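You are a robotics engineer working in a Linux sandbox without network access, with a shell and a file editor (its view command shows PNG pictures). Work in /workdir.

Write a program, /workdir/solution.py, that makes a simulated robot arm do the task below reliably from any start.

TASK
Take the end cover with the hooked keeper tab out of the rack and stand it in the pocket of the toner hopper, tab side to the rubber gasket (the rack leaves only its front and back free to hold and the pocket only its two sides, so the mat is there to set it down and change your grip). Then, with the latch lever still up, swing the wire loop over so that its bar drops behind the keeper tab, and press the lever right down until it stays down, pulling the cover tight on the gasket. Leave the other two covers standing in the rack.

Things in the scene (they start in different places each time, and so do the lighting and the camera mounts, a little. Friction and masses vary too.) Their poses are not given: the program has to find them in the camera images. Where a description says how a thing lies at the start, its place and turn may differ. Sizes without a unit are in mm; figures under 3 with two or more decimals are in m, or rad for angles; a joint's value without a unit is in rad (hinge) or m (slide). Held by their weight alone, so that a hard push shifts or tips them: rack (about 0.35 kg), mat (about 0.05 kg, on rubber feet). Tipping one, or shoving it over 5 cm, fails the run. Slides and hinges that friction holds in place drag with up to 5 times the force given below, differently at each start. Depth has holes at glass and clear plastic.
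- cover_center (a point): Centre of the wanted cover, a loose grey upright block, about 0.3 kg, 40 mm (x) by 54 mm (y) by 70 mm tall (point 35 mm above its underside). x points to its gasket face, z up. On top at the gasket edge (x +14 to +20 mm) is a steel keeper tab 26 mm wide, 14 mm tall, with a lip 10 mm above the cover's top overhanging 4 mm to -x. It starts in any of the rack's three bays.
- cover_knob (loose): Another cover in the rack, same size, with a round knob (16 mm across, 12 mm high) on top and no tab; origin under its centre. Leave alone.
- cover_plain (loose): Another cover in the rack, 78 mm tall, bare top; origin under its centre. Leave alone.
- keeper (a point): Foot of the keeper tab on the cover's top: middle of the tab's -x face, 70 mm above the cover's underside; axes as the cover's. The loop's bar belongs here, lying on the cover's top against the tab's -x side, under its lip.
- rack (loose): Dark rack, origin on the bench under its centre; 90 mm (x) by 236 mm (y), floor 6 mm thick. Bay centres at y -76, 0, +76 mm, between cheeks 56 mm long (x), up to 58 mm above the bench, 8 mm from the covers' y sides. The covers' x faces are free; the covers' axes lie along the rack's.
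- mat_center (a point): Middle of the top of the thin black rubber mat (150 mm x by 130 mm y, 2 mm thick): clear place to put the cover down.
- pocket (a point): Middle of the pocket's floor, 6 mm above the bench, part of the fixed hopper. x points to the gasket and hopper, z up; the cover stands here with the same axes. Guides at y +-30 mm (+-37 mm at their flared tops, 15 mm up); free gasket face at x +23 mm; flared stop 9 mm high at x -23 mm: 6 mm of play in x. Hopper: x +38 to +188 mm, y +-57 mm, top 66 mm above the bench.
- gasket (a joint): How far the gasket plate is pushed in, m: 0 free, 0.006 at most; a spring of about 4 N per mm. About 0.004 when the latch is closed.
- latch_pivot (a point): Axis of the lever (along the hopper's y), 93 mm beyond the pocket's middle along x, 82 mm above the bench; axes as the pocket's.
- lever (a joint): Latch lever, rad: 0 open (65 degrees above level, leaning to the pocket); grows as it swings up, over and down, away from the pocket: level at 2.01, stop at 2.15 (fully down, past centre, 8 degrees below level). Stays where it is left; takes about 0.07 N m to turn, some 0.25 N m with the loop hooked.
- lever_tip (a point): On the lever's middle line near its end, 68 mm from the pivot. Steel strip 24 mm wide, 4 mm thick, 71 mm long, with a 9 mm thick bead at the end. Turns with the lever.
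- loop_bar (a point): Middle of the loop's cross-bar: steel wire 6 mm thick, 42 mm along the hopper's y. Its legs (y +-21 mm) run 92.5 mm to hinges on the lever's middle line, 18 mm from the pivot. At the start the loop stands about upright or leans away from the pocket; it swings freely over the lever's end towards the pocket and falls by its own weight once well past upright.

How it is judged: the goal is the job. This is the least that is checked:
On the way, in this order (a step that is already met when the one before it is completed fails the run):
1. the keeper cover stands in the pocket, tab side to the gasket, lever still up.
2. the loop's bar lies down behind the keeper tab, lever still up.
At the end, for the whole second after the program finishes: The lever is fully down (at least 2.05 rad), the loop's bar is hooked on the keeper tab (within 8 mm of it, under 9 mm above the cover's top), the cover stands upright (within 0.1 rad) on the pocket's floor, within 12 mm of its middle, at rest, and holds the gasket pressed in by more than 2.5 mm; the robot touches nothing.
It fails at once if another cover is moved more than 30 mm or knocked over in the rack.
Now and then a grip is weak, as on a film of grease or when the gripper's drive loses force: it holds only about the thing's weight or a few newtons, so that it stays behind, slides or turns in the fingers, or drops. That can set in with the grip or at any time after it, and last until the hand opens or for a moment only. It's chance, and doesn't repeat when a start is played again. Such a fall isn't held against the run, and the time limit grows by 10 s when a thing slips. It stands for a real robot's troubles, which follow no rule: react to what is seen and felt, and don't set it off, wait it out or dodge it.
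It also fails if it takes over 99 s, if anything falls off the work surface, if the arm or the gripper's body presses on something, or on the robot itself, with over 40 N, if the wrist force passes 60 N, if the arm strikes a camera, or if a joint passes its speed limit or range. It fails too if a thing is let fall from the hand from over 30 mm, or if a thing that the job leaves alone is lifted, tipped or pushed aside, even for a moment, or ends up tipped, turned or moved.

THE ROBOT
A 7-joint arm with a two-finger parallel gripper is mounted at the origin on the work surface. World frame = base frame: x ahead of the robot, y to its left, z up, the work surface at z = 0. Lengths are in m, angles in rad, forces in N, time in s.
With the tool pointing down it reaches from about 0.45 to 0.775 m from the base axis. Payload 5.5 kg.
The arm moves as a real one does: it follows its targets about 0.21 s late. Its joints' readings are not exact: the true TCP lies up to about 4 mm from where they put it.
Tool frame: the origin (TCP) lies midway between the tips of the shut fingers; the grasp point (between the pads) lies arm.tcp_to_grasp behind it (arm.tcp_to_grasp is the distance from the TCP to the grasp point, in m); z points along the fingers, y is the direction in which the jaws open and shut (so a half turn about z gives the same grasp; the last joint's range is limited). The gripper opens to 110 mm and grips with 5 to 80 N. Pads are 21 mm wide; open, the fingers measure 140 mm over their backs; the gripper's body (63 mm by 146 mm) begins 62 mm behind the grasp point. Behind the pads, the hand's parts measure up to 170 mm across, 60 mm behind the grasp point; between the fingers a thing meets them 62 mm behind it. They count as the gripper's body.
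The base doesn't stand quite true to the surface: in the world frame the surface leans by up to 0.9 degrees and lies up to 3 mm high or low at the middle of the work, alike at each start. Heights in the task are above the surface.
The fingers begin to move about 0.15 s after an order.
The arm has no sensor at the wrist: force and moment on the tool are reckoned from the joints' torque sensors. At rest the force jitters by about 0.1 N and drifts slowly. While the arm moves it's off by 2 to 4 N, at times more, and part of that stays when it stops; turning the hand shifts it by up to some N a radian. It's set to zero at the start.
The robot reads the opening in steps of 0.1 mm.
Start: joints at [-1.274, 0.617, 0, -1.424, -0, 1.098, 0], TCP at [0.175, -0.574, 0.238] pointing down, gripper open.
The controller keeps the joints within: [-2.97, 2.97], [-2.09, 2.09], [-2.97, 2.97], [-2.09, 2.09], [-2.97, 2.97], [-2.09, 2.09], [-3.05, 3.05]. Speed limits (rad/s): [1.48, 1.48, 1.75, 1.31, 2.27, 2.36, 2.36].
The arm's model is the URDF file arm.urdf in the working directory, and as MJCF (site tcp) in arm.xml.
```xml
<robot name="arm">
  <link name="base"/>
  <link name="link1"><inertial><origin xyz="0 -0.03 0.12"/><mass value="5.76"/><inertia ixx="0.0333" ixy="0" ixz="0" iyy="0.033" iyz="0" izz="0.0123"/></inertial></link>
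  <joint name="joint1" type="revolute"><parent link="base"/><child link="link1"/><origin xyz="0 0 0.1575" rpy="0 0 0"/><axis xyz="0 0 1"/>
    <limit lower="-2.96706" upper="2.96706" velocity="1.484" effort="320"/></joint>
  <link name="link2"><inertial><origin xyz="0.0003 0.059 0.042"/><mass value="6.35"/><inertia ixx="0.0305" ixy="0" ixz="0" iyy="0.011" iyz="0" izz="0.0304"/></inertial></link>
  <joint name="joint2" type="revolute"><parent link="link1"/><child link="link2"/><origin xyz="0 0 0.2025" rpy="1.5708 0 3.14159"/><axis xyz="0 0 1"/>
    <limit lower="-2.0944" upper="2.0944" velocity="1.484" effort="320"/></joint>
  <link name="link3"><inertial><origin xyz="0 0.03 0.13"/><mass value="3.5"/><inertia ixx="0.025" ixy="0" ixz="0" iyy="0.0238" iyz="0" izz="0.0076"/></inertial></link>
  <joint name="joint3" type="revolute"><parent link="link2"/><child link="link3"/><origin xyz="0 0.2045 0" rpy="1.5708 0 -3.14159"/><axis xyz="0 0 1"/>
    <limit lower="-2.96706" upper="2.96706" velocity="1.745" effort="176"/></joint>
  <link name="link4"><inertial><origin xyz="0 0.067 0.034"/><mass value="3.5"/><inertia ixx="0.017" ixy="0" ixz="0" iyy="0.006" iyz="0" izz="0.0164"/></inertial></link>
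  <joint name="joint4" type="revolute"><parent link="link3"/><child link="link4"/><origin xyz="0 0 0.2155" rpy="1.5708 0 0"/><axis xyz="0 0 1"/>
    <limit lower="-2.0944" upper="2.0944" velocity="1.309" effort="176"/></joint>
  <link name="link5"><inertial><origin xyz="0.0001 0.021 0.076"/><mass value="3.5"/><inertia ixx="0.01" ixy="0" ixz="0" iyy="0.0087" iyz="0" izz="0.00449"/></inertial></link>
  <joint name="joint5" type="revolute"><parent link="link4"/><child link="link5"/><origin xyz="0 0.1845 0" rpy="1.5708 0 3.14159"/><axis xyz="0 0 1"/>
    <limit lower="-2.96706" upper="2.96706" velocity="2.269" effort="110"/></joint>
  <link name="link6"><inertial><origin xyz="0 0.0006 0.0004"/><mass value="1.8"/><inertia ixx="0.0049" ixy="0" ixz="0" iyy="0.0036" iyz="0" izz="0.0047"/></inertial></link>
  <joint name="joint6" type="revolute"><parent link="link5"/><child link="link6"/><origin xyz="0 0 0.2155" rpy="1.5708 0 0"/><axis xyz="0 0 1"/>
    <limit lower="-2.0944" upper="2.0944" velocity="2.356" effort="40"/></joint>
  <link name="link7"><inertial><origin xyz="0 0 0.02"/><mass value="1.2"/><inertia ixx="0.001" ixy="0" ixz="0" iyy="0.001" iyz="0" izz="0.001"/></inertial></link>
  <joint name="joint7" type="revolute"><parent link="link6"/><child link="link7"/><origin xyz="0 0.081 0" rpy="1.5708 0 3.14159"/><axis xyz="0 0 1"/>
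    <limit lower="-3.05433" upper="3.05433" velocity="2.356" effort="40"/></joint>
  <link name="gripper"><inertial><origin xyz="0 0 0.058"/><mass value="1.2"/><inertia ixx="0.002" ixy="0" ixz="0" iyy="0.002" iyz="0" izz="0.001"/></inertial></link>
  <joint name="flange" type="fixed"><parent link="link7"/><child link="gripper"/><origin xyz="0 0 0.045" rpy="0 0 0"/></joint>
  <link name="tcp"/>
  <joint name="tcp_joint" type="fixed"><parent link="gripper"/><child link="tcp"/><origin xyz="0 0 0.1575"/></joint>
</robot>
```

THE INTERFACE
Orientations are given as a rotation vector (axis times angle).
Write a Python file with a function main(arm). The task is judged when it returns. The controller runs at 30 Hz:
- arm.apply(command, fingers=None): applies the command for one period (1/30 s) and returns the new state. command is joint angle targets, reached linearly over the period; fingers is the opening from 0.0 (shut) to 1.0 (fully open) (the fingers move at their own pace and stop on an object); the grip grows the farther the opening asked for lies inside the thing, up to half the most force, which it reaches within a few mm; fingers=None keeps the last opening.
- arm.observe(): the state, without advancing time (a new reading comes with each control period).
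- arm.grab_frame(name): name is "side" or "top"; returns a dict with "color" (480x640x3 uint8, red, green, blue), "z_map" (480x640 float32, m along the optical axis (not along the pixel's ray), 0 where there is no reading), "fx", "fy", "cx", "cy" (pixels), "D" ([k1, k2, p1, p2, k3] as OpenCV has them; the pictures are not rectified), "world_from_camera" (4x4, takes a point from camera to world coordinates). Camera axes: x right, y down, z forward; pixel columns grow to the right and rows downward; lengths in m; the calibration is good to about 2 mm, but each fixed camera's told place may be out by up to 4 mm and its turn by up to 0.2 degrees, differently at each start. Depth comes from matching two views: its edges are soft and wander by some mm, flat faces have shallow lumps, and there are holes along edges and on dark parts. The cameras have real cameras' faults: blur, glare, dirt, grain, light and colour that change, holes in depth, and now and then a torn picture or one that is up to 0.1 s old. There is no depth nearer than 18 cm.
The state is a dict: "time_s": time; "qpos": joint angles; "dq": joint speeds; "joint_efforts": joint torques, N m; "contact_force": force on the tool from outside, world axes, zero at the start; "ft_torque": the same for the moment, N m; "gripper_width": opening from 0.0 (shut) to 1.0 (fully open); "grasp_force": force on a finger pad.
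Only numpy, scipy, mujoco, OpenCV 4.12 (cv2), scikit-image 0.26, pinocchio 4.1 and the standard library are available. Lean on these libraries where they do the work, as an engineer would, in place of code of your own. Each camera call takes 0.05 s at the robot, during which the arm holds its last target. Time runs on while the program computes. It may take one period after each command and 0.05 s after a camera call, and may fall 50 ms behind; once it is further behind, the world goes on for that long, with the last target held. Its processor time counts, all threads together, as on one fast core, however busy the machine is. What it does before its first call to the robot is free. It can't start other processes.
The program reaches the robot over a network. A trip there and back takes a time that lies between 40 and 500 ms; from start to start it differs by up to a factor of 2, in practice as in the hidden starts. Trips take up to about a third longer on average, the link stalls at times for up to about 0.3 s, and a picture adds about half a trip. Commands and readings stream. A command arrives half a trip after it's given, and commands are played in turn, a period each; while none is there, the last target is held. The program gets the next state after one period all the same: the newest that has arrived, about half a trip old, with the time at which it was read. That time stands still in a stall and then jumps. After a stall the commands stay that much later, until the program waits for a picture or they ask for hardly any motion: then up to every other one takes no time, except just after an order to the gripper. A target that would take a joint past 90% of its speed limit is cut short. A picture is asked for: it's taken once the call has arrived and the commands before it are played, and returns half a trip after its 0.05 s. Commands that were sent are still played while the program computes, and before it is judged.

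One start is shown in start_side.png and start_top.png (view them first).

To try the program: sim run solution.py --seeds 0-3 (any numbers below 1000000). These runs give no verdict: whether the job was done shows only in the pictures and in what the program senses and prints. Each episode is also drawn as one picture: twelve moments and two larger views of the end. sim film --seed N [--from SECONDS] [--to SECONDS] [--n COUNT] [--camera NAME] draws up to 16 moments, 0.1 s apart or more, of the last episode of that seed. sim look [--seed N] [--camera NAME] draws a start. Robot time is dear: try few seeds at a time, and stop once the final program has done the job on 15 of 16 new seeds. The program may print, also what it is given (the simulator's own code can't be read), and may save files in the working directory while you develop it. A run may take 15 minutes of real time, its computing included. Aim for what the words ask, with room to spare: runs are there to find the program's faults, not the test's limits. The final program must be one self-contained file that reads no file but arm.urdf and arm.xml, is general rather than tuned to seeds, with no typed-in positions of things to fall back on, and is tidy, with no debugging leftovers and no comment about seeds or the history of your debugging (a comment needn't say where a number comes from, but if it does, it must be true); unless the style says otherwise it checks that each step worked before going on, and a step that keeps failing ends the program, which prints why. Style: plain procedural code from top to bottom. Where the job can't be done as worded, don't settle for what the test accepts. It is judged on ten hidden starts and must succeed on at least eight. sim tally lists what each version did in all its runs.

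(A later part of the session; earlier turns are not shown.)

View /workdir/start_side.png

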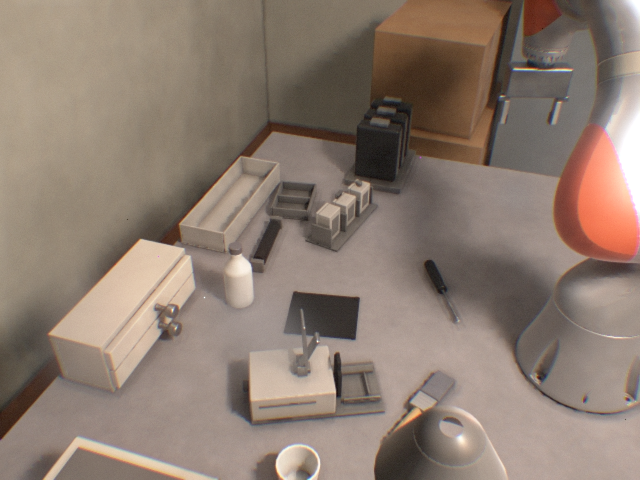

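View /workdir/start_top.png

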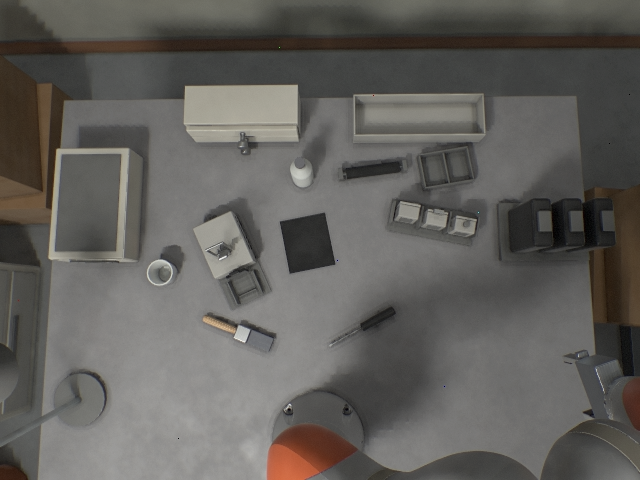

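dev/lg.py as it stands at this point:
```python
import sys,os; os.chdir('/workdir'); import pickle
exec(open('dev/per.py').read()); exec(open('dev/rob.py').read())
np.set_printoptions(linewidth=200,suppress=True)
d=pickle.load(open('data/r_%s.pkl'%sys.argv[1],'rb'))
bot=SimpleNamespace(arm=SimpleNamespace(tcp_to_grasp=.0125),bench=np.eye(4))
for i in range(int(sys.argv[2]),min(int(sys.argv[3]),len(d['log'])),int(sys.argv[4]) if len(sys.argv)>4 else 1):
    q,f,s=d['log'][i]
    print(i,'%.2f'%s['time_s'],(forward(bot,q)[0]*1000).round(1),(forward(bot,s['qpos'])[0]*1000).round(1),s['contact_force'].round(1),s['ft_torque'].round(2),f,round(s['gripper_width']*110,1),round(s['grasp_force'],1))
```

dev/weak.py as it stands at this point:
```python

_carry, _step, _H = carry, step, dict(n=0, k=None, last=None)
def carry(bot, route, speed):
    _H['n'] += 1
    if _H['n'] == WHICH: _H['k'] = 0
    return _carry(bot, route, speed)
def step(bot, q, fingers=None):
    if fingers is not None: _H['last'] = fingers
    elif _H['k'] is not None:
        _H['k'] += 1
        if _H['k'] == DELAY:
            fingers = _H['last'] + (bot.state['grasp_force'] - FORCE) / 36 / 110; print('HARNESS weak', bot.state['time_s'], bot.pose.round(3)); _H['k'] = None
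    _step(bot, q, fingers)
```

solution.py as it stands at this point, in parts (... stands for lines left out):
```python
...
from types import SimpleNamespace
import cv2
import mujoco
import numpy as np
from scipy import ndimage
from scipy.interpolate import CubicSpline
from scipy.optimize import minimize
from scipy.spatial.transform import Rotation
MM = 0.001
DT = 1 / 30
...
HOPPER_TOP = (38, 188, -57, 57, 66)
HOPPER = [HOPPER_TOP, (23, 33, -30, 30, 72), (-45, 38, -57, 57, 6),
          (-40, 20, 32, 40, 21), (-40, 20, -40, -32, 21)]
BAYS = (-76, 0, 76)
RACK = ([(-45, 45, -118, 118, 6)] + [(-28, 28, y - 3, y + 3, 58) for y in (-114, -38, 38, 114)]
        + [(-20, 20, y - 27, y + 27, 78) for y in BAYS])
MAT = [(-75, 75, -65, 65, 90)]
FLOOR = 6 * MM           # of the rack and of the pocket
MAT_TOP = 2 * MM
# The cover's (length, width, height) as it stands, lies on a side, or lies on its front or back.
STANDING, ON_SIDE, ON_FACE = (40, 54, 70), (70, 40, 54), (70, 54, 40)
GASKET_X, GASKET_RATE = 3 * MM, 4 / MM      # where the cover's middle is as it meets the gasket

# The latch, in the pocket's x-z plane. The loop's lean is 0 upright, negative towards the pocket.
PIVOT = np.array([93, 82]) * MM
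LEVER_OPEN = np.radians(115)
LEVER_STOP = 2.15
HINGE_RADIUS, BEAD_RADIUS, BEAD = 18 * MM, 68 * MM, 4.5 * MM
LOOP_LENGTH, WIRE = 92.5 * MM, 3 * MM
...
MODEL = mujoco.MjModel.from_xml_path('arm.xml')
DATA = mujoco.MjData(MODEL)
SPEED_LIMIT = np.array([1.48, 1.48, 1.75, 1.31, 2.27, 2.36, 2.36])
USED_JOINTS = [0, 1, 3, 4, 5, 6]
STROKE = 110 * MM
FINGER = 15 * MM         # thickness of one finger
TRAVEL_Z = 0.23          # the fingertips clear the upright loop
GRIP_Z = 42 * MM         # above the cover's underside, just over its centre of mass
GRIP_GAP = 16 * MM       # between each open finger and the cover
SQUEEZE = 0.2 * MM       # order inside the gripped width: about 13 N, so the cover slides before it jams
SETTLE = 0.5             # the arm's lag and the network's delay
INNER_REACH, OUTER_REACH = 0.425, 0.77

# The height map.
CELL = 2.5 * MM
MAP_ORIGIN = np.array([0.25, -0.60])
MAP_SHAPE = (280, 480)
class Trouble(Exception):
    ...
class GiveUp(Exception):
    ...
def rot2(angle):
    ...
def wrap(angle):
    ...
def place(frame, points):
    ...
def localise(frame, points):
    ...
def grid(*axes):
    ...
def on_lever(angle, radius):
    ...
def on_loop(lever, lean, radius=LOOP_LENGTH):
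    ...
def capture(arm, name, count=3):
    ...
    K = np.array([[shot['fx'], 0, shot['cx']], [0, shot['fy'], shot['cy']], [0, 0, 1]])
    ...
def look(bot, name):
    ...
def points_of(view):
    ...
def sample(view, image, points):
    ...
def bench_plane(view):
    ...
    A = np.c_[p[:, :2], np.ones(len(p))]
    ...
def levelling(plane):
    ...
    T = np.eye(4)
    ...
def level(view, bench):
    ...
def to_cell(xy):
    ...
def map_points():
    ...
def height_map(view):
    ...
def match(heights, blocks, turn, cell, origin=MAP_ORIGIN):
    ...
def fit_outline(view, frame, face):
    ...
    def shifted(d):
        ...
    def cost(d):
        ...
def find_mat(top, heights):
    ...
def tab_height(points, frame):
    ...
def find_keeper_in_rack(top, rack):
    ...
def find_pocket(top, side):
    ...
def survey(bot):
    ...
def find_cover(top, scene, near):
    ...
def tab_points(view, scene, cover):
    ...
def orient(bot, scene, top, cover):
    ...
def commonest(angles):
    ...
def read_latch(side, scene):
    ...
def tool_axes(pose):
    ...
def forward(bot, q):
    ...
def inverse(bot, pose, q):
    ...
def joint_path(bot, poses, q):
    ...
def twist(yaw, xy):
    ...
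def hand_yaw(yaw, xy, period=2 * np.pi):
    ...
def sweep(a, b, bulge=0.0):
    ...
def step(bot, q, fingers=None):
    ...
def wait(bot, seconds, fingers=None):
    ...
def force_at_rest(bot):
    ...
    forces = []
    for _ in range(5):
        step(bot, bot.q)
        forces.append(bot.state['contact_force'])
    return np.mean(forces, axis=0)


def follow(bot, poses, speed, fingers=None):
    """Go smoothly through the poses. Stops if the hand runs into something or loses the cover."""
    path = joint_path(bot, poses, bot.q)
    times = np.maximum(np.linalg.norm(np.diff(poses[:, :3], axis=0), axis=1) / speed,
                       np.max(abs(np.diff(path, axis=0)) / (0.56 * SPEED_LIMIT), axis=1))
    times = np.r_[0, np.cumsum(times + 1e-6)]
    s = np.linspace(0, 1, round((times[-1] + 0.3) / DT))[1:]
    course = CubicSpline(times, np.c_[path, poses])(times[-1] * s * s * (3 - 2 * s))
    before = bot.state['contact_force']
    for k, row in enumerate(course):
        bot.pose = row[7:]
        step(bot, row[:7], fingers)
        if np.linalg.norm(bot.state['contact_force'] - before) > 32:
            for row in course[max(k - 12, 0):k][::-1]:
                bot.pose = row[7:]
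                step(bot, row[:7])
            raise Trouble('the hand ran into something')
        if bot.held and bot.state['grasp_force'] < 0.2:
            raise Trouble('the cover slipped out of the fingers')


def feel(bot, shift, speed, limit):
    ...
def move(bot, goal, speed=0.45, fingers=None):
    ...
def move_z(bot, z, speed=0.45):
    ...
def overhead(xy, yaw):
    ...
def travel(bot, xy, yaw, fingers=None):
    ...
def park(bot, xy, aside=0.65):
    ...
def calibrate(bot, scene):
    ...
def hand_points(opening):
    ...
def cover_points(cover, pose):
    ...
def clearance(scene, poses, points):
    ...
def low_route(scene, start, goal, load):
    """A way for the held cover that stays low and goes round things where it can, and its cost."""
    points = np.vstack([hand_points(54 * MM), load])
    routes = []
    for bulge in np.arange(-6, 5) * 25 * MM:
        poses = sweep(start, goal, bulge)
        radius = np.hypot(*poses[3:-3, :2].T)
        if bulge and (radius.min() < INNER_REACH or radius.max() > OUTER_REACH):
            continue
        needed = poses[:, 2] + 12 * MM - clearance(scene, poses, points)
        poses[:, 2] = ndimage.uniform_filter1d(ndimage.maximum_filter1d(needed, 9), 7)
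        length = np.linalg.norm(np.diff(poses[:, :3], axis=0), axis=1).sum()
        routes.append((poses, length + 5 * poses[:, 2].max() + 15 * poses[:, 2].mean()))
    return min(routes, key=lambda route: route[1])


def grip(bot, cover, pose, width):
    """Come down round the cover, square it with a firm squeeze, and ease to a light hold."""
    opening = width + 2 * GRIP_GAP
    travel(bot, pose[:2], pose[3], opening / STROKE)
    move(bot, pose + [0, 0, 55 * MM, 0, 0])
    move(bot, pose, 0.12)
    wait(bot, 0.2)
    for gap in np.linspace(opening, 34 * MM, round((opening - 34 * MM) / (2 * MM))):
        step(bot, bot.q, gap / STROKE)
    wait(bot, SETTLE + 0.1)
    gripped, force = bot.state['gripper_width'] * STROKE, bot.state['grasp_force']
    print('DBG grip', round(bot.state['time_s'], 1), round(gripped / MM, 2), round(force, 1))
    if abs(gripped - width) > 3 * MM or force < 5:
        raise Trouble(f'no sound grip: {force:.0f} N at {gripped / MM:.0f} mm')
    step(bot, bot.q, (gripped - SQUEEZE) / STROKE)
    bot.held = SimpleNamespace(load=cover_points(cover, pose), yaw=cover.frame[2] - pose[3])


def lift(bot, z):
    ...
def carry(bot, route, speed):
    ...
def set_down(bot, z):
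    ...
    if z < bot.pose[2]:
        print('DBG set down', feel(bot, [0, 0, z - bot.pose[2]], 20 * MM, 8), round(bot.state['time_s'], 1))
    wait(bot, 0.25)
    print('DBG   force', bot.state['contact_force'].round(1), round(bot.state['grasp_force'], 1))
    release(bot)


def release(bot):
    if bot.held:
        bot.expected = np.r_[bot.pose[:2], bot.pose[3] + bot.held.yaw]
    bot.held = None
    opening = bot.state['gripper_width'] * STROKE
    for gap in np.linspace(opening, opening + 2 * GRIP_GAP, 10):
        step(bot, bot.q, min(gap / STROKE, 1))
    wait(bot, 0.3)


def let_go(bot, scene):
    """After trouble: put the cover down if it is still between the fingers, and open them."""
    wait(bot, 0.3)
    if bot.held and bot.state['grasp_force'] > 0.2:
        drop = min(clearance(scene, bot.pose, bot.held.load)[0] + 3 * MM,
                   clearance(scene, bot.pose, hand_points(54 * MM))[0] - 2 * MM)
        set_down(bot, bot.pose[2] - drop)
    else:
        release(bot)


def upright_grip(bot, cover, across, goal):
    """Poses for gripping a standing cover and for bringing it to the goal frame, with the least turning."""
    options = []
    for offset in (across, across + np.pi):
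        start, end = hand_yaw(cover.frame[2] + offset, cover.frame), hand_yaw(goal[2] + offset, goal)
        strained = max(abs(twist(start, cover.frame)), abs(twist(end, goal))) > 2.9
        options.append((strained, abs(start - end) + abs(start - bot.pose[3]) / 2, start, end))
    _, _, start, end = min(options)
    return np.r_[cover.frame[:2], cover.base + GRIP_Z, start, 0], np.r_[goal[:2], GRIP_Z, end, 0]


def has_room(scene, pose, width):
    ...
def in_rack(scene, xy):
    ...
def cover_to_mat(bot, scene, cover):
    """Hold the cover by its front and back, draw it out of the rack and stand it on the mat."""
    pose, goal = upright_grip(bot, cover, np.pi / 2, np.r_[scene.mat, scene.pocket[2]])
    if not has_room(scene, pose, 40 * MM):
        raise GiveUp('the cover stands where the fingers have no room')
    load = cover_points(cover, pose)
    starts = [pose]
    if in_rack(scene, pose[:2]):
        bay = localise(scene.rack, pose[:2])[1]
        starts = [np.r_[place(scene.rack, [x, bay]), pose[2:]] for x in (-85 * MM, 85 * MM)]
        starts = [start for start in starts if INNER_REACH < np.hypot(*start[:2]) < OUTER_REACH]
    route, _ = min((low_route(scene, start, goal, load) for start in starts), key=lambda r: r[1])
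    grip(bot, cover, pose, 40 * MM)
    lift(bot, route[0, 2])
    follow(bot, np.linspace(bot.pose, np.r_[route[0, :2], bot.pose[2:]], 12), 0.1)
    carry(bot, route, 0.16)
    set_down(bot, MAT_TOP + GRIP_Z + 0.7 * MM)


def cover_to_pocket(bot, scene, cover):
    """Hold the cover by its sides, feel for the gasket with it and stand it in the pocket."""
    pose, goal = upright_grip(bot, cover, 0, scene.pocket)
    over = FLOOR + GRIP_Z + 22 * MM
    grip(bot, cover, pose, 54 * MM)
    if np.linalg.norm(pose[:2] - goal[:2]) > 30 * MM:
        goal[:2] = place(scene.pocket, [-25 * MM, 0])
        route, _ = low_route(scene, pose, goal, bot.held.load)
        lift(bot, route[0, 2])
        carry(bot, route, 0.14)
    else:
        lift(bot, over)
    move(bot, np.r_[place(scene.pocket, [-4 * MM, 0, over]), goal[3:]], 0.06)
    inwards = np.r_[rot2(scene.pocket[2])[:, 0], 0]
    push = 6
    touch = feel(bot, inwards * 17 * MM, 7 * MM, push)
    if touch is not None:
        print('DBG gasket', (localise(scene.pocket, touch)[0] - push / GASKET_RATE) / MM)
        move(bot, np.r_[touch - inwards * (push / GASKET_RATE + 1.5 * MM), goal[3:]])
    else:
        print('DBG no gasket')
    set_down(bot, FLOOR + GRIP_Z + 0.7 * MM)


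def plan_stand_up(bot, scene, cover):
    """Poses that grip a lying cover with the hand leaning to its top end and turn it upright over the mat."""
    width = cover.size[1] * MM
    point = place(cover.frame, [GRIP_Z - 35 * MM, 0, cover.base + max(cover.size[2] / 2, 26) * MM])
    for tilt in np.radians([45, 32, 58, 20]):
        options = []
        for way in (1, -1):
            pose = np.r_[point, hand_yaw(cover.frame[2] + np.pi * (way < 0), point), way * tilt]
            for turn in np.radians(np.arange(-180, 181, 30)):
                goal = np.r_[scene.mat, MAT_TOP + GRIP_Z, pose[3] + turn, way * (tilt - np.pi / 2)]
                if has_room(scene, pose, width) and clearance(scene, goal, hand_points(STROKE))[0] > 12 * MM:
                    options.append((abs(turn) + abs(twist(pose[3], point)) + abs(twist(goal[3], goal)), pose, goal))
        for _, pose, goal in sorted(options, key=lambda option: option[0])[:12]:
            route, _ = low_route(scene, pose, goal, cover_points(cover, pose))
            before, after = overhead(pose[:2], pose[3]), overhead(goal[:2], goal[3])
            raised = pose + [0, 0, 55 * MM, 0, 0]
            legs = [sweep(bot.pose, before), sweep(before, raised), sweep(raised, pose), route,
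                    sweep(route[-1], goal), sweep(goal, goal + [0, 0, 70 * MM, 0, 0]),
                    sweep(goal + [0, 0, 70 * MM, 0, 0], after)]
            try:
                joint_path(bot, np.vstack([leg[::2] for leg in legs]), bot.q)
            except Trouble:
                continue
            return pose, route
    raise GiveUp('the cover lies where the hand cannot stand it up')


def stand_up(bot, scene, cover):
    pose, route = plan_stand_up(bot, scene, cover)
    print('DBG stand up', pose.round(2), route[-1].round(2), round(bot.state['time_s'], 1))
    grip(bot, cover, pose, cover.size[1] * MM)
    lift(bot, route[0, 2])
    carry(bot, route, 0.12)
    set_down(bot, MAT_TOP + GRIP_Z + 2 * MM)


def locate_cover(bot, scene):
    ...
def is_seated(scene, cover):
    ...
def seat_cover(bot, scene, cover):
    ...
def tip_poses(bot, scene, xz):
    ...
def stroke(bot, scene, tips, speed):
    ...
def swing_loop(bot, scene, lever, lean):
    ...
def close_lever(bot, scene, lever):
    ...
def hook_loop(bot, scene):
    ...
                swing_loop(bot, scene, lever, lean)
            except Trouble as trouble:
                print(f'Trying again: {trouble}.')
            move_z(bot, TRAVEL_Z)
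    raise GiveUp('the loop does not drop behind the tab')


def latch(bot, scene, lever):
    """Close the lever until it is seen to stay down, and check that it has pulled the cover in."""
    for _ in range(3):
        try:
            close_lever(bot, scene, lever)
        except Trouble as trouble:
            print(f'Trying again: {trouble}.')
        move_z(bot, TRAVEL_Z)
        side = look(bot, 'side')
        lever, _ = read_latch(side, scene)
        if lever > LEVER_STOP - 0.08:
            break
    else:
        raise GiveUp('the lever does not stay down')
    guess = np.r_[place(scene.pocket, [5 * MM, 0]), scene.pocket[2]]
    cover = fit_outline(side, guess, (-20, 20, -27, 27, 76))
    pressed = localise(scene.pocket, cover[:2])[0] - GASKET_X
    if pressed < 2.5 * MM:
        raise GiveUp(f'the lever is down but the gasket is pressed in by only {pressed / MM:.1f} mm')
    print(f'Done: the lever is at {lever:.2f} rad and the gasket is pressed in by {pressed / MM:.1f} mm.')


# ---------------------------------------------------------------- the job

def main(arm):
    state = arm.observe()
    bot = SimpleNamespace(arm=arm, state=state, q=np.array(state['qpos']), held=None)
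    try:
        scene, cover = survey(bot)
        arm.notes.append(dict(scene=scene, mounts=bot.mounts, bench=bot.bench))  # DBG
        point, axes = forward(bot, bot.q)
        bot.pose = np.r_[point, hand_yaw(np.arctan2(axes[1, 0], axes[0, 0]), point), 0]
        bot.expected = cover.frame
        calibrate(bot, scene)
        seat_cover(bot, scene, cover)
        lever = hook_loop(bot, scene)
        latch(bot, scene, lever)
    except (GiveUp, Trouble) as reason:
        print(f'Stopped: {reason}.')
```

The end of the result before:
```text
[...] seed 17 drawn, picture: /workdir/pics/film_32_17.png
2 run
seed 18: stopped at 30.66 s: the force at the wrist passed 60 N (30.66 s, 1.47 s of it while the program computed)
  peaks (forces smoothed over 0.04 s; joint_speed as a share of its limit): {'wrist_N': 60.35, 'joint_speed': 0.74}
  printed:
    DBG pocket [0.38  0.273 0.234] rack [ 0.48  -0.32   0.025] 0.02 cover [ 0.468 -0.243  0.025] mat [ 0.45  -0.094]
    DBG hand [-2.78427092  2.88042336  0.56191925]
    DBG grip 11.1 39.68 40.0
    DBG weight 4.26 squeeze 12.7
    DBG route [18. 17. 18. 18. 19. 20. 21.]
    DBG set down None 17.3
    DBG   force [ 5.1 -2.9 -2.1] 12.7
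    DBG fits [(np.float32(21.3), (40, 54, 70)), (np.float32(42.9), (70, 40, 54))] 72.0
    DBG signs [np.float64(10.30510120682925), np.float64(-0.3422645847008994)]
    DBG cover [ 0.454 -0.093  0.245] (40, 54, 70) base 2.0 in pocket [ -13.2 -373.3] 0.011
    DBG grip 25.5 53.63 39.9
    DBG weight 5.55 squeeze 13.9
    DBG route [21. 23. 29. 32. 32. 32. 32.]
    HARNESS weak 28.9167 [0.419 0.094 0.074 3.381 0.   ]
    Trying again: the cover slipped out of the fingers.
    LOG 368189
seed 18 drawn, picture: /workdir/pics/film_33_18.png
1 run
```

```bash
cd /workdir; python - <<'E'
import pickle
for t in('387257','368189'): print(len(pickle.load(open(f'data/r_{t}.pkl','rb'))['log']))
E
for t in 387257 368189; do n=$(python -c "import pickle;print(len(pickle.load(open('data/r_$t.pkl','rb'))['log']))"); python dev/lg.py $t $((n-26)) $n; done; sim film --seed 17 --from 29.3 --to 30.3 --n 6 --camera side
```

View /workdir/pics/film_33_18.png

```text
793
810
767 29.29 [550.4  89.9  58.8] [559.7  55.8  58.9] [-1.5 -2.2 -3. ] [ 0.3  -0.35  0.35] None 53.7 12.4
768 29.29 [548.9  94.6  59.5] [559.7  55.8  58.9] [-1.5 -2.2 -3. ] [ 0.3  -0.35  0.35] None 53.7 12.4
769 29.29 [547.3  99.3  60.7] [559.7  55.8  58.9] [-1.5 -2.2 -3. ] [ 0.3  -0.35  0.35] None 53.7 12.4
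770 29.53 [545.7 104.2  61.9] [557.3  65.4  58.6] [-0.5 -1.8 -1.8] [ 0.81 -0.03  0.11] None 53.7 12.4
771 29.57 [544.  109.2  63.2] [557.   66.5  58.6] [-0.4 -2.4 -2. ] [ 0.85 -0.04  0.09] None 53.7 12.4
772 29.60 [542.2 114.3  64.6] [556.8  67.3  58.6] [-0.2 -3.2 -2. ] [ 0.9  -0.03  0.11] None 53.7 12.4
773 29.62 [540.3 119.4  66. ] [556.7  67.8  58.6] [ 0.2 -4.6 -0.4] [1.23 0.03 0.05] None 53.7 12.4
774 29.65 [538.3 124.6  67.2] [556.5  68.5  58.6] [ 0.8 -4.6 -1.5] [ 0.93  0.08 -0.03] 0.48857091417681325 53.7 12.4
775 29.70 [536.3 129.8  68.4] [555.9  70.7  58.5] [-0.5 -4.8 -1.2] [ 0.95 -0.18  0.22] None 53.7 12.4
776 29.73 [534.1 135.   69.5] [555.4  72.3  58.5] [-0.1 -4.9 -1.9] [ 0.86 -0.11  0.15] None 53.7 12.4
777 29.77 [531.9 140.3  69.9] [554.5  75.4  58.5] [-0.9 -3.6 -2.2] [ 0.61 -0.29  0.31] None 53.7 12.4
778 29.79 [529.7 145.6  69.8] [553.9  77.7  58.5] [-0.4 -3.4 -2.5] [ 0.54 -0.16  0.19] None 53.7 12.4
779 29.83 [527.4 150.7  69.7] [552.7  81.9  58.8] [-1.7 -5.7 -0.9] [ 1.38 -0.34  0.44] None 53.7 12.4
780 29.86 [525.1 155.8  69.6] [551.8  84.7  59. ] [-1.2 -4.4 -1.6] [ 1.   -0.27  0.33] None 53.7 12.4
781 29.90 [522.8 160.7  69.5] [550.2  89.7  59.7] [-0.5 -3.7 -4. ] [ 0.44 -0.15  0.16] None 53.7 12.4
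782 29.91 [520.5 165.5  69.5] [549.9  90.7  59.8] [-1.5 -4.2 -3. ] [ 0.74 -0.34  0.39] None 53.7 12.4
783 29.94 [518.3 170.1  69.4] [548.6  95.   60.6] [-2.5 -3.2 -3.1] [ 0.57 -0.57  0.58] None 53.7 12.4
784 30.00 [516.  174.5  69.4] [546.  103.   62.2] [-1.  -3.8 -2. ] [ 0.93 -0.23  0.29] None 53.7 12.4
785 30.03 [513.9 178.7  69.3] [544.4 107.7  63.3] [-0.4 -2.3 -1.1] [ 0.74 -0.11  0.14] None 53.7 12.4
786 30.07 [511.8 182.7  69.3] [542.7 112.6  64.4] [-1.2 -2.  -1.5] [ 0.64 -0.25  0.29] None 53.7 12.4
787 30.10 [509.8 186.5  69.2] [540.9 117.6  65.4] [-1.3 -2.1 -1.5] [ 0.64 -0.28  0.3 ] None 53.7 2.5
788 30.13 [507.9 189.9  69.2] [539.  122.6  66.4] [-2.6 -2.6 -1.3] [ 0.7  -0.55  0.59] None 53.8 1.9
789 30.17 [506.1 193.1  69.1] [537.1 127.7  67.2] [-0.6 -3.5  0.6] [ 0.79 -0.12  0.18] None 53.7 0.2
790 30.18 [506.1 193.1  69.1] [536.1 130.3  67.5] [-1.7 -3.5  1.8] [ 1.05 -0.33  0.41] None 53.7 0.2
791 30.22 [506.1 193.1  69.1] [534.  135.4  68.1] [ 0.3 -1.1  0.4] [ 0.36  0.07 -0.03] None 53.7 0.2
792 30.26 [506.1 193.1  69.1] [531.4 141.7  68.5] [-1.4 -3.7 -0.9] [ 1.07 -0.3   0.36] None 53.8 1.8
784 29.74 [407.6 139.8  67. ] [407.9 138.6  67. ] [ 1.4 -6.  -1.9] [-0.17 -0.14 -0.69] None 54.4 1.5
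785 29.78 [407.6 139.8  67. ] [407.8 139.   67. ] [ 1.4 -6.  -2.5] [-0.09 -0.05 -0.68] None 54.4 1.4
786 29.82 [407.6 139.8  67. ] [407.7 139.2  67. ] [ 1.6 -6.1 -2.4] [-0.1  -0.06 -0.68] None 54.4 1.3
787 29.85 [407.6 139.8  67. ] [407.7 139.4  67. ] [ 1.6 -6.1 -2.4] [-0.08 -0.05 -0.66] None 54.4 1.3
788 29.88 [407.6 139.8  67. ] [407.7 139.4  67. ] [ 1.8 -5.6 -2.4] [-0.11 -0.06 -0.57] None 54.4 1.4
789 29.91 [407.6 139.8  67. ] [407.6 139.5  67. ] [ 1.5 -5.4 -2.1] [-0.11 -0.09 -0.57] None 54.4 1.4
790 29.93 [407.6 139.8  67. ] [407.6 139.6  67. ] [ 1.4 -5.7 -2.4] [-0.1  -0.06 -0.61] None 54.4 1.3
791 29.97 [407.6 139.8  67. ] [407.6 139.6  67. ] [ 1.8 -5.8 -2.6] [-0.08 -0.03 -0.58] None 54.4 1.3
792 30.01 [407.6 139.8  67. ] [407.6 139.7  67. ] [ 2.2 -5.8 -2.6] [-0.07 -0.03 -0.56] None 54.4 1.3
793 30.05 [407.6 139.8  67. ] [407.6 139.7  67. ] [ 2.3 -6.  -2.9] [-0.07 -0.02 -0.58] None 54.4 1.3
794 30.08 [407.6 139.8  67. ] [407.6 139.7  67. ] [ 2.2 -6.2 -2.3] [-0.1  -0.05 -0.61] None 54.4 1.4
795 30.11 [407.6 139.8  66.4] [407.6 139.7  67. ] [ 2.1 -6.1 -2.7] [-0.09 -0.03 -0.6 ] None 54.4 1.4
796 30.14 [407.6 139.8  65.7] [407.6 139.7  67. ] [ 2.1 -5.9 -2.5] [-0.08 -0.04 -0.58] None 54.4 1.4
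797 30.18 [407.6 139.8  65. ] [407.6 139.8  67. ] [ 2.1 -6.  -2.5] [-0.1  -0.04 -0.61] None 54.4 1.4
798 30.21 [407.6 139.8  64.4] [407.6 139.8  67. ] [ 2.1 -6.1 -2.4] [-0.1  -0.05 -0.59] None 54.4 1.4
799 30.24 [407.6 139.8  63.7] [407.6 139.8  67. ] [ 2.2 -6.1 -2.3] [-0.11 -0.06 -0.58] None 54.4 1.4
800 30.28 [407.6 139.8  63.1] [407.6 139.8  66.9] [ 1.9 -6.1 -1.6] [-0.07 -0.05 -0.65] None 54.4 1.5
801 30.31 [407.6 139.8  62.4] [407.6 139.8  66.8] [ 2.  -5.5  0.3] [-0.05 -0.1  -0.61] None 54.4 1.7
802 30.35 [407.6 139.8  61.8] [407.7 139.8  66.6] [ 1.7 -3.6  3.8] [ 0.2  -0.04 -0.58] None 54.4 3.2
803 30.38 [407.6 139.7  61.1] [407.7 139.9  66.3] [ 0.5 -2.8  7.9] [ 0.33  0.12 -0.68] None 54.4 5.9
804 30.41 [407.6 139.7  61.4] [407.8 140.   66. ] [-0.1 -2.4 12.6] [ 0.4   0.21 -0.73] None 54.4 8.4
805 30.41 [407.6 139.8  61.9] [407.8 140.   66. ] [-0.1 -2.4 12.6] [ 0.4   0.21 -0.73] None 54.4 8.4
806 30.41 [407.6 139.8  62.8] [407.8 140.   66. ] [-0.1 -2.4 12.6] [ 0.4   0.21 -0.73] None 54.4 8.4
807 30.51 [407.7 139.8  63.7] [408.  140.2  64.8] [-1.2  1.1 33.7] [ 0.84  0.83 -0.59] None 54.8 21.1
808 30.54 [407.7 139.9  64.6] [408.1 140.3  64.4] [-3.3  3.6 42.1] [ 0.95  1.03 -0.56] None 54.9 26.0
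809 30.58 [407.7 139.8  63.7] [408.2 140.4  63.8] [-4.9  3.8 53.1] [ 0.91  1.05 -0.76] None 55.0 31.6
picture: /workdir/pics/part_1_17.png
```

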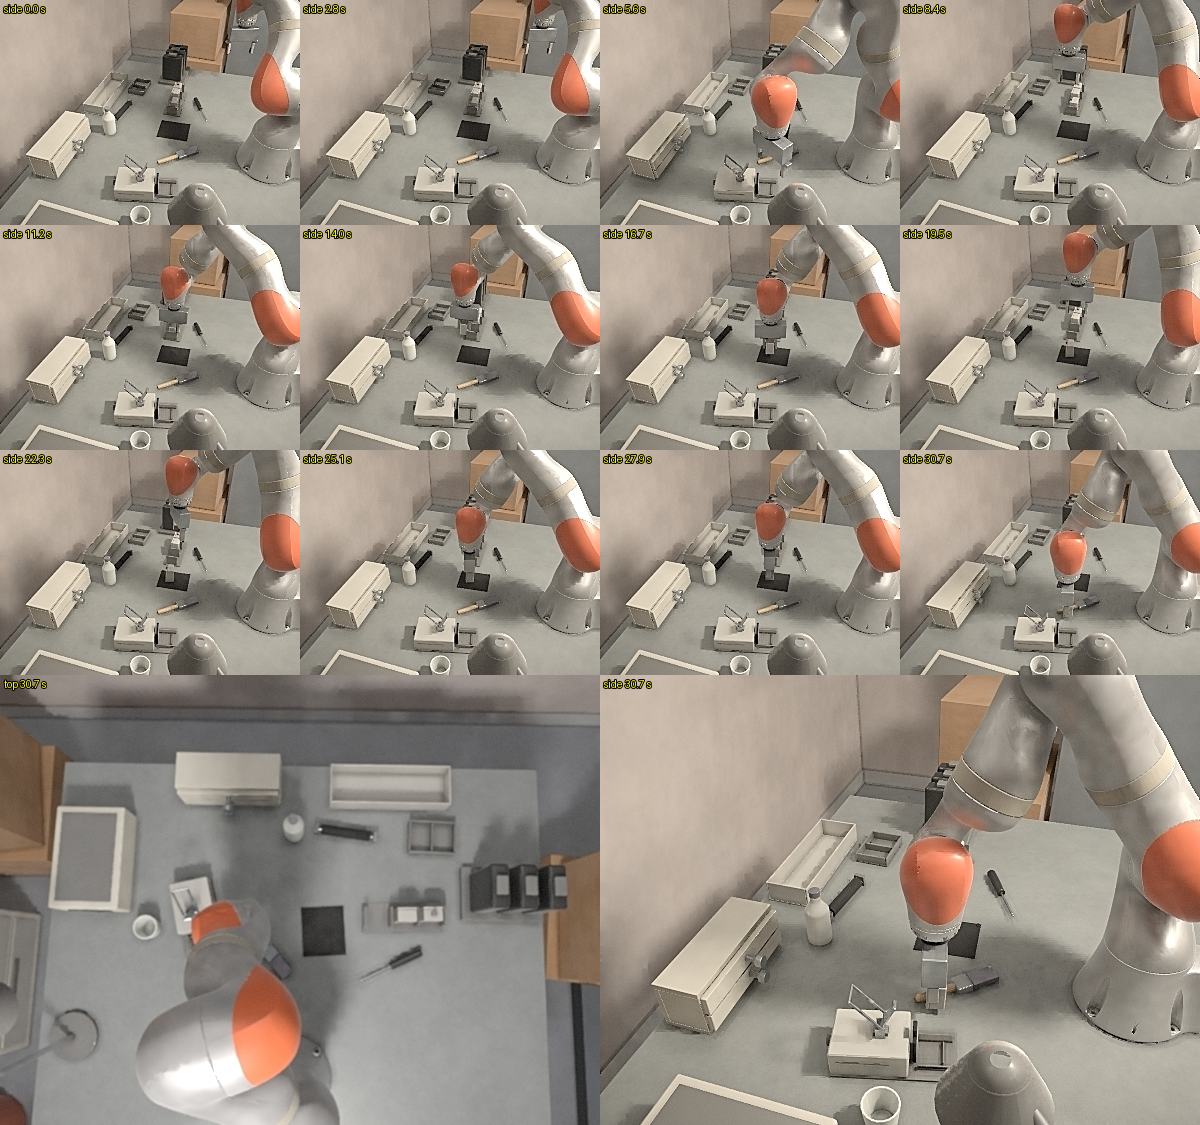

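```bash
cd /workdir; python - <<'E'
s=open('solution.py').read()
def rep(a,b):
    global s
    assert a in s,a
    s=s.replace(a,b)
def between(a,b,new):
    global s
    i=s.index(a); j=s.index(b,i) if b else len(s)
    s=s[:i]+new+s[j:]
rep("GRIP_GAP = 16","CARRY_Z = 66 * MM        # of the cover's underside: low, yet a slipping cover leaves the fingers before it lands\nGRIP_GAP = 16")
between("def follow(","def move(",'''def drive(bot, course, fingers=None, met=None):
    """Play rows of joints and poses; true if met(force) cut it short.

    Raises Trouble if the hand runs into something or loses the cover. The orders run ahead
    of the arm, so on any stop they are wound back to where the arm was last read to be.
    """
    before = bot.state['contact_force']
    for k, row in enumerate(course):
        bot.pose = row[7:]
        step(bot, row[:7], fingers)
        force = bot.state['contact_force']
        lost = bot.held is not None and bot.state['grasp_force'] < 0.2
        touched = met is not None and met(force)
        if lost or touched or np.linalg.norm(force - before) > 30:
            reached = np.argmin(np.linalg.norm(course[:k + 1, :7] - bot.state['qpos'], axis=1))
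            for row in course[reached:k + 1:3][::-1]:
                bot.pose = row[7:]
                step(bot, row[:7], (bot.held.width + 2 * GRIP_GAP) / STROKE if lost else None)
            if lost:
                raise Trouble('the cover slipped out of the fingers')
            if not touched:
                raise Trouble('the hand ran into something')
            return True
    return False


def follow(bot, poses, speed, fingers=None):
    """Go smoothly through the poses, at about this mean speed."""
    path = joint_path(bot, poses, bot.q)
    times = np.maximum(np.linalg.norm(np.diff(poses[:, :3], axis=0), axis=1) / speed,
                       np.max(abs(np.diff(path, axis=0)) / (0.56 * SPEED_LIMIT), axis=1))
    times = np.r_[0, np.cumsum(times + 1e-6)]
    s = np.linspace(0, 1, round((times[-1] + 0.3) / DT))[1:]
    drive(bot, CubicSpline(times, np.c_[path, poses])(times[-1] * s * s * (3 - 2 * s)), fingers)


def feel(bot, shift, speed, limit):
    """Creep along shift and stay where it is resisted with the force limit; false if it never is."""
    rest = force_at_rest(bot)
    length = np.linalg.norm(shift)
    poses = np.linspace(bot.pose, bot.pose + np.r_[shift, 0, 0], int(length / speed / DT) + 2)
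    return drive(bot, np.c_[joint_path(bot, poses, bot.q), poses],
                 met=lambda force: (rest - force) @ shift / length > limit)


''')
rep('''        needed = poses[:, 2] + 12 * MM - clearance(scene, poses, points)
        poses[:, 2] = ndimage.uniform_filter1d(ndimage.maximum_filter1d(needed, 9), 7)
        length = np.linalg.norm(np.diff(poses[:, :3], axis=0), axis=1).sum()
        routes.append((poses, length + 5 * poses[:, 2].max() + 15 * poses[:, 2].mean()))
''','''        needed = poses[:, 2] + 20 * MM - clearance(scene, poses, points)
        heights = np.maximum(needed, CARRY_Z + GRIP_Z)
        poses[:, 2] = ndimage.uniform_filter1d(ndimage.maximum_filter1d(heights, 9), 7)
        length = np.linalg.norm(np.diff(poses[:, :3], axis=0), axis=1).sum()
        routes.append((poses, length + 5 * needed.max() + 15 * needed.mean()))
''')
between("    step(bot, bot.q, (gripped - SQUEEZE)","def release",'''    wait(bot, 0.1, (gripped - SQUEEZE) / STROKE)
    bot.held = SimpleNamespace(width=gripped, load=cover_points(cover, pose), yaw=cover.frame[2] - pose[3])


def carry(bot, route, speed):
    """Lift the gripped cover, draw it straight to the start of the route, and follow that."""
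    print('DBG route', (route[::4, 2] / MM - 42).round())
    move_z(bot, route[0, 2], 0.12)
    if np.linalg.norm(route[0, :2] - bot.pose[:2]) > 2 * MM:
        follow(bot, np.linspace(bot.pose, route[0], 12), 0.1)
    follow(bot, route, speed)


def set_down(bot, z, speed):
    """Lower the grasp point to z, or until the cover lands, and open the fingers."""
    if z < bot.pose[2]:
        print('DBG set down', feel(bot, [0, 0, z - bot.pose[2]], speed, 8), round(bot.state['time_s'], 1))
    wait(bot, 0.3)
    print('DBG   force', bot.state['contact_force'].round(1), round(bot.state['grasp_force'], 1))
    release(bot)


''')
between("def let_go","def upright_grip",'''def let_go(bot, scene):
    """After trouble: put the cover down if it still sits square in the fingers, and open them."""
    wait(bot, 0.4)
    if (bot.held and bot.state['grasp_force'] > 0.2
            and abs(bot.state['gripper_width'] * STROKE - bot.held.width) < 0.5 * MM):
        drop = min(clearance(scene, bot.pose, bot.held.load)[0] + 3 * MM,
                   clearance(scene, bot.pose, hand_points(bot.held.width))[0] - 2 * MM)
        try:
            set_down(bot, bot.pose[2] - drop, 25 * MM)
            return
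        except Trouble as trouble:
            print(f'While putting it down, {trouble}.')
    release(bot)


''')
rep('''    lift(bot, route[0, 2])
    follow(bot, np.linspace(bot.pose, np.r_[route[0, :2], bot.pose[2:]], 12), 0.1)
    carry(bot, route, 0.16)
    set_down(bot, MAT_TOP + GRIP_Z + 0.7 * MM)''','''    carry(bot, route, 0.16)
    set_down(bot, MAT_TOP + GRIP_Z + 0.7 * MM, 40 * MM)''')
between("    over = FLOOR + GRIP_Z + 22","def plan_stand_up",'''    goal[:2] = place(scene.pocket, [-25 * MM, 0])
    grip(bot, cover, pose, 54 * MM)
    if np.linalg.norm(pose[:2] - scene.pocket[:2]) > 30 * MM:
        carry(bot, low_route(scene, pose, goal, bot.held.load)[0], 0.14)
    else:
        move_z(bot, CARRY_Z + GRIP_Z, 0.12)
    move(bot, np.r_[place(scene.pocket, [-4 * MM, 0, CARRY_Z + GRIP_Z]), goal[3:]], 0.08)
    if feel(bot, [0, 0, FLOOR + GRIP_Z + 22 * MM - bot.pose[2]], 40 * MM, 8):
        raise Trouble('the cover met the pocket too early')
    inwards, push = np.r_[rot2(scene.pocket[2])[:, 0], 0], 6
    if feel(bot, inwards * 17 * MM, 7 * MM, push):
        print('DBG gasket', (localise(scene.pocket, bot.pose[:3])[0] - push / GASKET_RATE) / MM)
        move(bot, bot.pose - np.r_[inwards, 0, 0] * (push / GASKET_RATE + 1.5 * MM))
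    set_down(bot, FLOOR + GRIP_Z + 0.7 * MM, 18 * MM)


''')
rep('''    lift(bot, route[0, 2])
    carry(bot, route, 0.12)
    set_down(bot, MAT_TOP + GRIP_Z + 2 * MM)''','''    carry(bot, route, 0.12)
    set_down(bot, MAT_TOP + GRIP_Z + 2 * MM, 40 * MM)''')
rep("sweep(raised, pose), route,","sweep(raised, pose),\n                    sweep(pose, route[0]), route,")
between("def latch(bot","# ---------------------------------------------------------------- the job",'''def latch(bot, scene, lever):
    """Close the lever until it is seen to stay down, and check that the loop has stayed hooked."""
    for _ in range(3):
        try:
            close_lever(bot, scene, lever)
        except Trouble as trouble:
            print(f'Trying again: {trouble}.')
        move_z(bot, TRAVEL_Z)
        lever, lean = read_latch(look(bot, 'side'), scene)
        if lever > LEVER_STOP - 0.08:
            # A hooked loop now lies level; one that has ridden up on the tab slopes upwards.
            if lean > -1.52:
                raise GiveUp('the lever is down but the loop has come off the tab')
            return
    raise GiveUp('the lever does not stay down')


''')
rep('''        latch(bot, scene, lever)
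''','''        latch(bot, scene, lever)
        print('Done: the cover is in the pocket and the latch is closed.')
''')
rep("GASKET_X, GASKET_RATE = 3 * MM, 4 / MM      # where the cover's middle is as it meets the gasket","GASKET_RATE = 4 / MM")
open('solution.py','w').write(s)
E
cat > dev/weak.py <<'E'

_follow, _step, _H = follow, step, dict(n=0, k=None, last=None)
def follow(bot, poses, speed, fingers=None):
    if speed in (0.16, 0.14):
        _H['n'] += 1
        if _H['n'] == WHICH: _H['k'] = 0
    return _follow(bot, poses, speed, fingers)
def step(bot, q, fingers=None):
    if fingers is not None: _H['last'] = fingers
    elif _H['k'] is not None:
        _H['k'] += 1
        if _H['k'] == DELAY:
            fingers = _H['last'] + (bot.state['grasp_force'] - FORCE) / 36 / 110; print('HARNESS weak', bot.state['time_s'], bot.pose.round(3))
        if _H['k'] == DELAY + DUR: fingers = _H['last']; _H['k'] = None
    if fingers is not None and fingers > 0.6: _H['k'] = None
    _step(bot, q, fingers)
E
mk(){ (cat solution.py; echo "WHICH,DELAY,FORCE,DUR=$2"; cat dev/weak.py dev/log.py) > dev/x$1.py; }
mk 4 1,20,0.8,999; mk 5 2,20,0.8,999; mk 6 2,45,-10,999; mk 7 2,10,0.5,3
sim run dev/x4.py --seeds 19; sim run dev/x5.py --seeds 17; sim run dev/x6.py --seeds 18; sim run dev/x7.py --seeds 20
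```

```text
seed 19: ran (70.39 s, 2.14 s of it while the program computed)
  peaks (forces smoothed over 0.04 s; joint_speed as a share of its limit): {'wrist_N': 26.5, 'joint_speed': 0.74}
  printed:
    DBG pocket [0.461 0.316 0.23 ] rack [ 0.55  -0.325  0.004] 0.019 cover [ 0.542 -0.247  0.004] mat [ 0.55  -0.042]
    DBG hand [0.00467907 1.72435847 0.21294744]
    DBG grip 11.2 39.78 13.3
    DBG route [66. 66. 66. 66. 66. 66. 66.]
    HARNESS weak 13.8583 [ 0.634 -0.17   0.108  4.799  0.   ]
    Trying again: the cover slipped out of the fingers.
    DBG fits [(np.float32(25.9), (70, 40, 54)), (np.float32(39.4), (70, 54, 40))] 55.0
    DBG signs [16  0]
    DBG cover [ 0.637 -0.067  1.423] (70, 40, 54) base 1.0 in pocket [  84.5 -413.6] 1.192
    DBG stand up [ 0.64 -0.06  0.03  4.56 -0.56] [ 0.55 -0.04  0.11  4.04  1.01] 18.7
    DBG grip 23.6 39.68 40.0
    DBG route [66. 66. 66. 66. 66. 66. 66.]
    DBG set down False 28.8
    DBG   force [ 0.7  0.1 -5.9] 13.5
    DBG fits [(np.float32(21.3), (40, 54, 70)), (np.float32(43.1), (70, 40, 54))] 74.2
    DBG signs [np.float64(-0.06819367707103652), np.float64(10.279611687510638)]
    DBG cover [ 0.553 -0.039  5.635] (40, 54, 70) base 4.2 in pocket [   9.1 -367.1] -0.878
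    DBG grip 38.4 53.63 40.0
    DBG route [66. 66. 66. 66. 66. 66. 66.]
    DBG gasket 5.678082191780838
    DBG set down False 49.0
    DBG   force [-4.  -1.  22.2] 12.2
    DBG fits [(np.float32(22.6), (40, 54, 70)), (np.float32(39.7), (70, 40, 54))] 76.3
    DBG signs [np.float64(14.417316997540794), np.float64(0.2844047922490205)]
    DBG cover [0.464 0.319 0.201] (40, 54, 70) base 6.3 in pocket [3.9 1.9] -0.029
    DBG latch 0.08 0.2 78 156
    DBG latch 0.09 -1.87 71 88
    DBG stop True 68.5
    Stopped: the hand ran into something.
    LOG 380668
seed 19 drawn, picture: /workdir/pics/film_34_19.png
1 run
seed 17: ran (34.83 s, 1.77 s of it while the program computed)
  peaks (forces smoothed over 0.04 s; joint_speed as a share of its limit): {'wrist_N': 6.46, 'joint_speed': 0.72}
  printed:
    DBG pocket [0.519 0.217 0.366] rack [ 0.375 -0.34   0.043] 0.02 cover [ 0.376 -0.413  0.043] mat [0.557 0.057]
    DBG hand [-2.84070529  3.3495815   1.30625893]
    DBG grip 11.1 39.68 40.0
    DBG route [66. 66. 66. 66. 66. 66. 66.]
    DBG set down False 18.6
    DBG   force [ 2.2 -3.6 -2.3] 12.6
    DBG fits [(np.float32(24.8), (40, 54, 70)), (np.float32(45.1), (70, 40, 54))] 73.1
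    DBG signs [np.float64(14.541165841103364), np.float64(0.16092237298586554)]
    DBG cover [0.557 0.057 0.374] (40, 54, 70) base 3.1 in pocket [ -22.  -162.8] 0.008
    DBG grip 26.7 53.63 40.0
    DBG route [66. 66. 66. 66. 66. 66. 66.]
    HARNESS weak 28.25 [0.535 0.127 0.108 3.512 0.   ]
    Trying again: the cover slipped out of the fingers.
    DBG fits [(np.float32(24.0), (70, 54, 40))] 44.5
    DBG signs [0 0]
    DBG cover [0.597 0.14  5.988] (70, 54, 40) base 4.5 in pocket [ 45.7 -99.6] -0.661
    Stopped: the cover lies where the hand cannot stand it up.
    LOG 387257
seed 17 drawn, picture: /workdir/pics/film_35_17.png
1 run
seed 18: ran (84.19 s, 2.67 s of it while the program computed)
  peaks (forces smoothed over 0.04 s; joint_speed as a share of its limit): {'wrist_N': 23.26, 'joint_speed': 0.74}
  printed:
    DBG pocket [0.38  0.273 0.234] rack [ 0.48  -0.32   0.025] 0.02 cover [ 0.468 -0.243  0.025] mat [ 0.45  -0.094]
    DBG hand [-3.29085209  2.9819456  -0.12851916]
    DBG grip 11.1 39.68 40.0
    DBG route [66. 66. 66. 66. 66. 66. 66.]
    DBG set down False 17.0
    DBG   force [ 4.  -2.9 -4.7] 12.7
    DBG fits [(np.float32(22.4), (40, 54, 70)), (np.float32(44.0), (70, 40, 54))] 73.4
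    DBG signs [np.float64(13.204451252561043), np.float64(1.425227796073031)]
    DBG cover [ 0.454 -0.093  0.245] (40, 54, 70) base 3.4 in pocket [ -12.8 -373.4] 0.011
    DBG grip 25.2 53.63 39.9
    DBG route [66. 66. 66. 66. 66. 66. 66.]
    HARNESS weak 27.6333 [0.418 0.097 0.108 3.381 0.   ]
    Trying again: the cover slipped out of the fingers.
    DBG fits [(np.float32(21.9), (70, 54, 40))] 40.9
    DBG signs [0 0]
    DBG cover [0.455 0.11  5.605] (70, 54, 40) base 0.9 in pocket [  35.5 -175.5] -0.913
    DBG stand up [ 0.46  0.11  0.03  2.46 -0.79] [ 0.45 -0.09  0.11  1.42  0.79] 31.9
    DBG grip 37.3 53.63 40.0
    DBG route [66. 66. 66. 66. 66. 66. 66.]
    DBG set down False 42.9
    DBG   force [ 0.1 -3.9 -3.9] 13.0
    DBG fits [(np.float32(23.7), (40, 54, 70)), (np.float32(42.8), (70, 40, 54))] 72.5
    DBG signs [np.float64(1.3975482426342722), np.float64(10.067846494775438)]
    DBG cover [ 0.452 -0.096  4.535] (40, 54, 70) base 2.5 in pocket [ -15.5 -375.9] -1.982
    DBG grip 51.5 53.63 39.9
    DBG route [66. 66. 66. 66. 66. 66. 66.]
    DBG gasket -2.4726027397260517
    DBG set down False 61.0
    DBG   force [ 0.5 -5.1 -3.2] 15.3
    DBG fits [(np.float32(22.2), (40, 54, 70)), (np.float32(40.5), (70, 40, 54))] 76.7
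    DBG signs [np.float64(13.51862591826034), np.float64(0.88670786759279)]
    DBG cover [0.383 0.275 0.233] (40, 54, 70) base 6.7 in pocket [2.8 1.6] -0.002
    DBG latch 0.06 0.71 84 185
    DBG latch 0.05 -1.94 85 76
    DBG stop True 81.2
    DBG latch 2.11 -1.62 162 136
    Done: the cover is in the pocket and the latch is closed.
    LOG 368189
seed 18 drawn, picture: /workdir/pics/film_36_18.png
1 run
seed 20: ran (60.06 s, 2.07 s of it while the program computed)
  peaks (forces smoothed over 0.04 s; joint_speed as a share of its limit): {'wrist_N': 23.63, 'joint_speed': 0.74}
  printed:
    DBG pocket [0.433 0.291 0.437] rack [ 0.445 -0.31   0.211] 0.021 cover [ 0.446 -0.309  0.211] mat [ 0.555 -0.078]
    DBG hand [ 0.32427048 -2.0956294   2.97306584]
    DBG grip 11.6 39.68 40.0
    DBG route [66. 66. 66. 66. 66. 66. 66.]
    DBG set down False 17.4
    DBG   force [  3.1 -11.3  -1.4] 12.6
    DBG fits [(np.float32(23.9), (40, 54, 70)), (np.float32(42.7), (70, 40, 54))] 73.5
    DBG signs [np.float64(11.051020935471712), np.float64(0.9710041131434792)]
    DBG cover [ 0.555 -0.077  0.467] (40, 54, 70) base 3.5 in pocket [ -45.5 -384.6] 0.029
    DBG grip 25.7 53.73 39.8
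    DBG route [66. 66. 66. 66. 66. 66. 66.]
    HARNESS weak 26.875 [ 0.552 -0.064  0.108  3.608  0.   ]
    DBG gasket 7.30821917808217
    DBG set down False 36.9
    DBG   force [-5.4 -7.1 15.3] 8.6
    DBG fits [(np.float32(21.5), (40, 54, 70)), (np.float32(43.3), (70, 40, 54))] 76.1
    DBG signs [np.float64(14.198398738451644), np.float64(0.8383196526798997)]
    DBG cover [0.436 0.293 0.417] (40, 54, 70) base 6.1 in pocket [3.2 1.2] -0.02
    DBG latch 0.13 0.8 104 207
    DBG latch 0.14 -1.88 96 95
    DBG stop True 57.0
    DBG latch 2.12 -1.6 191 158
    Done: the cover is in the pocket and the latch is closed.
    LOG 380410
seed 20 drawn, picture: /workdir/pics/film_37_20.png
1 run
```

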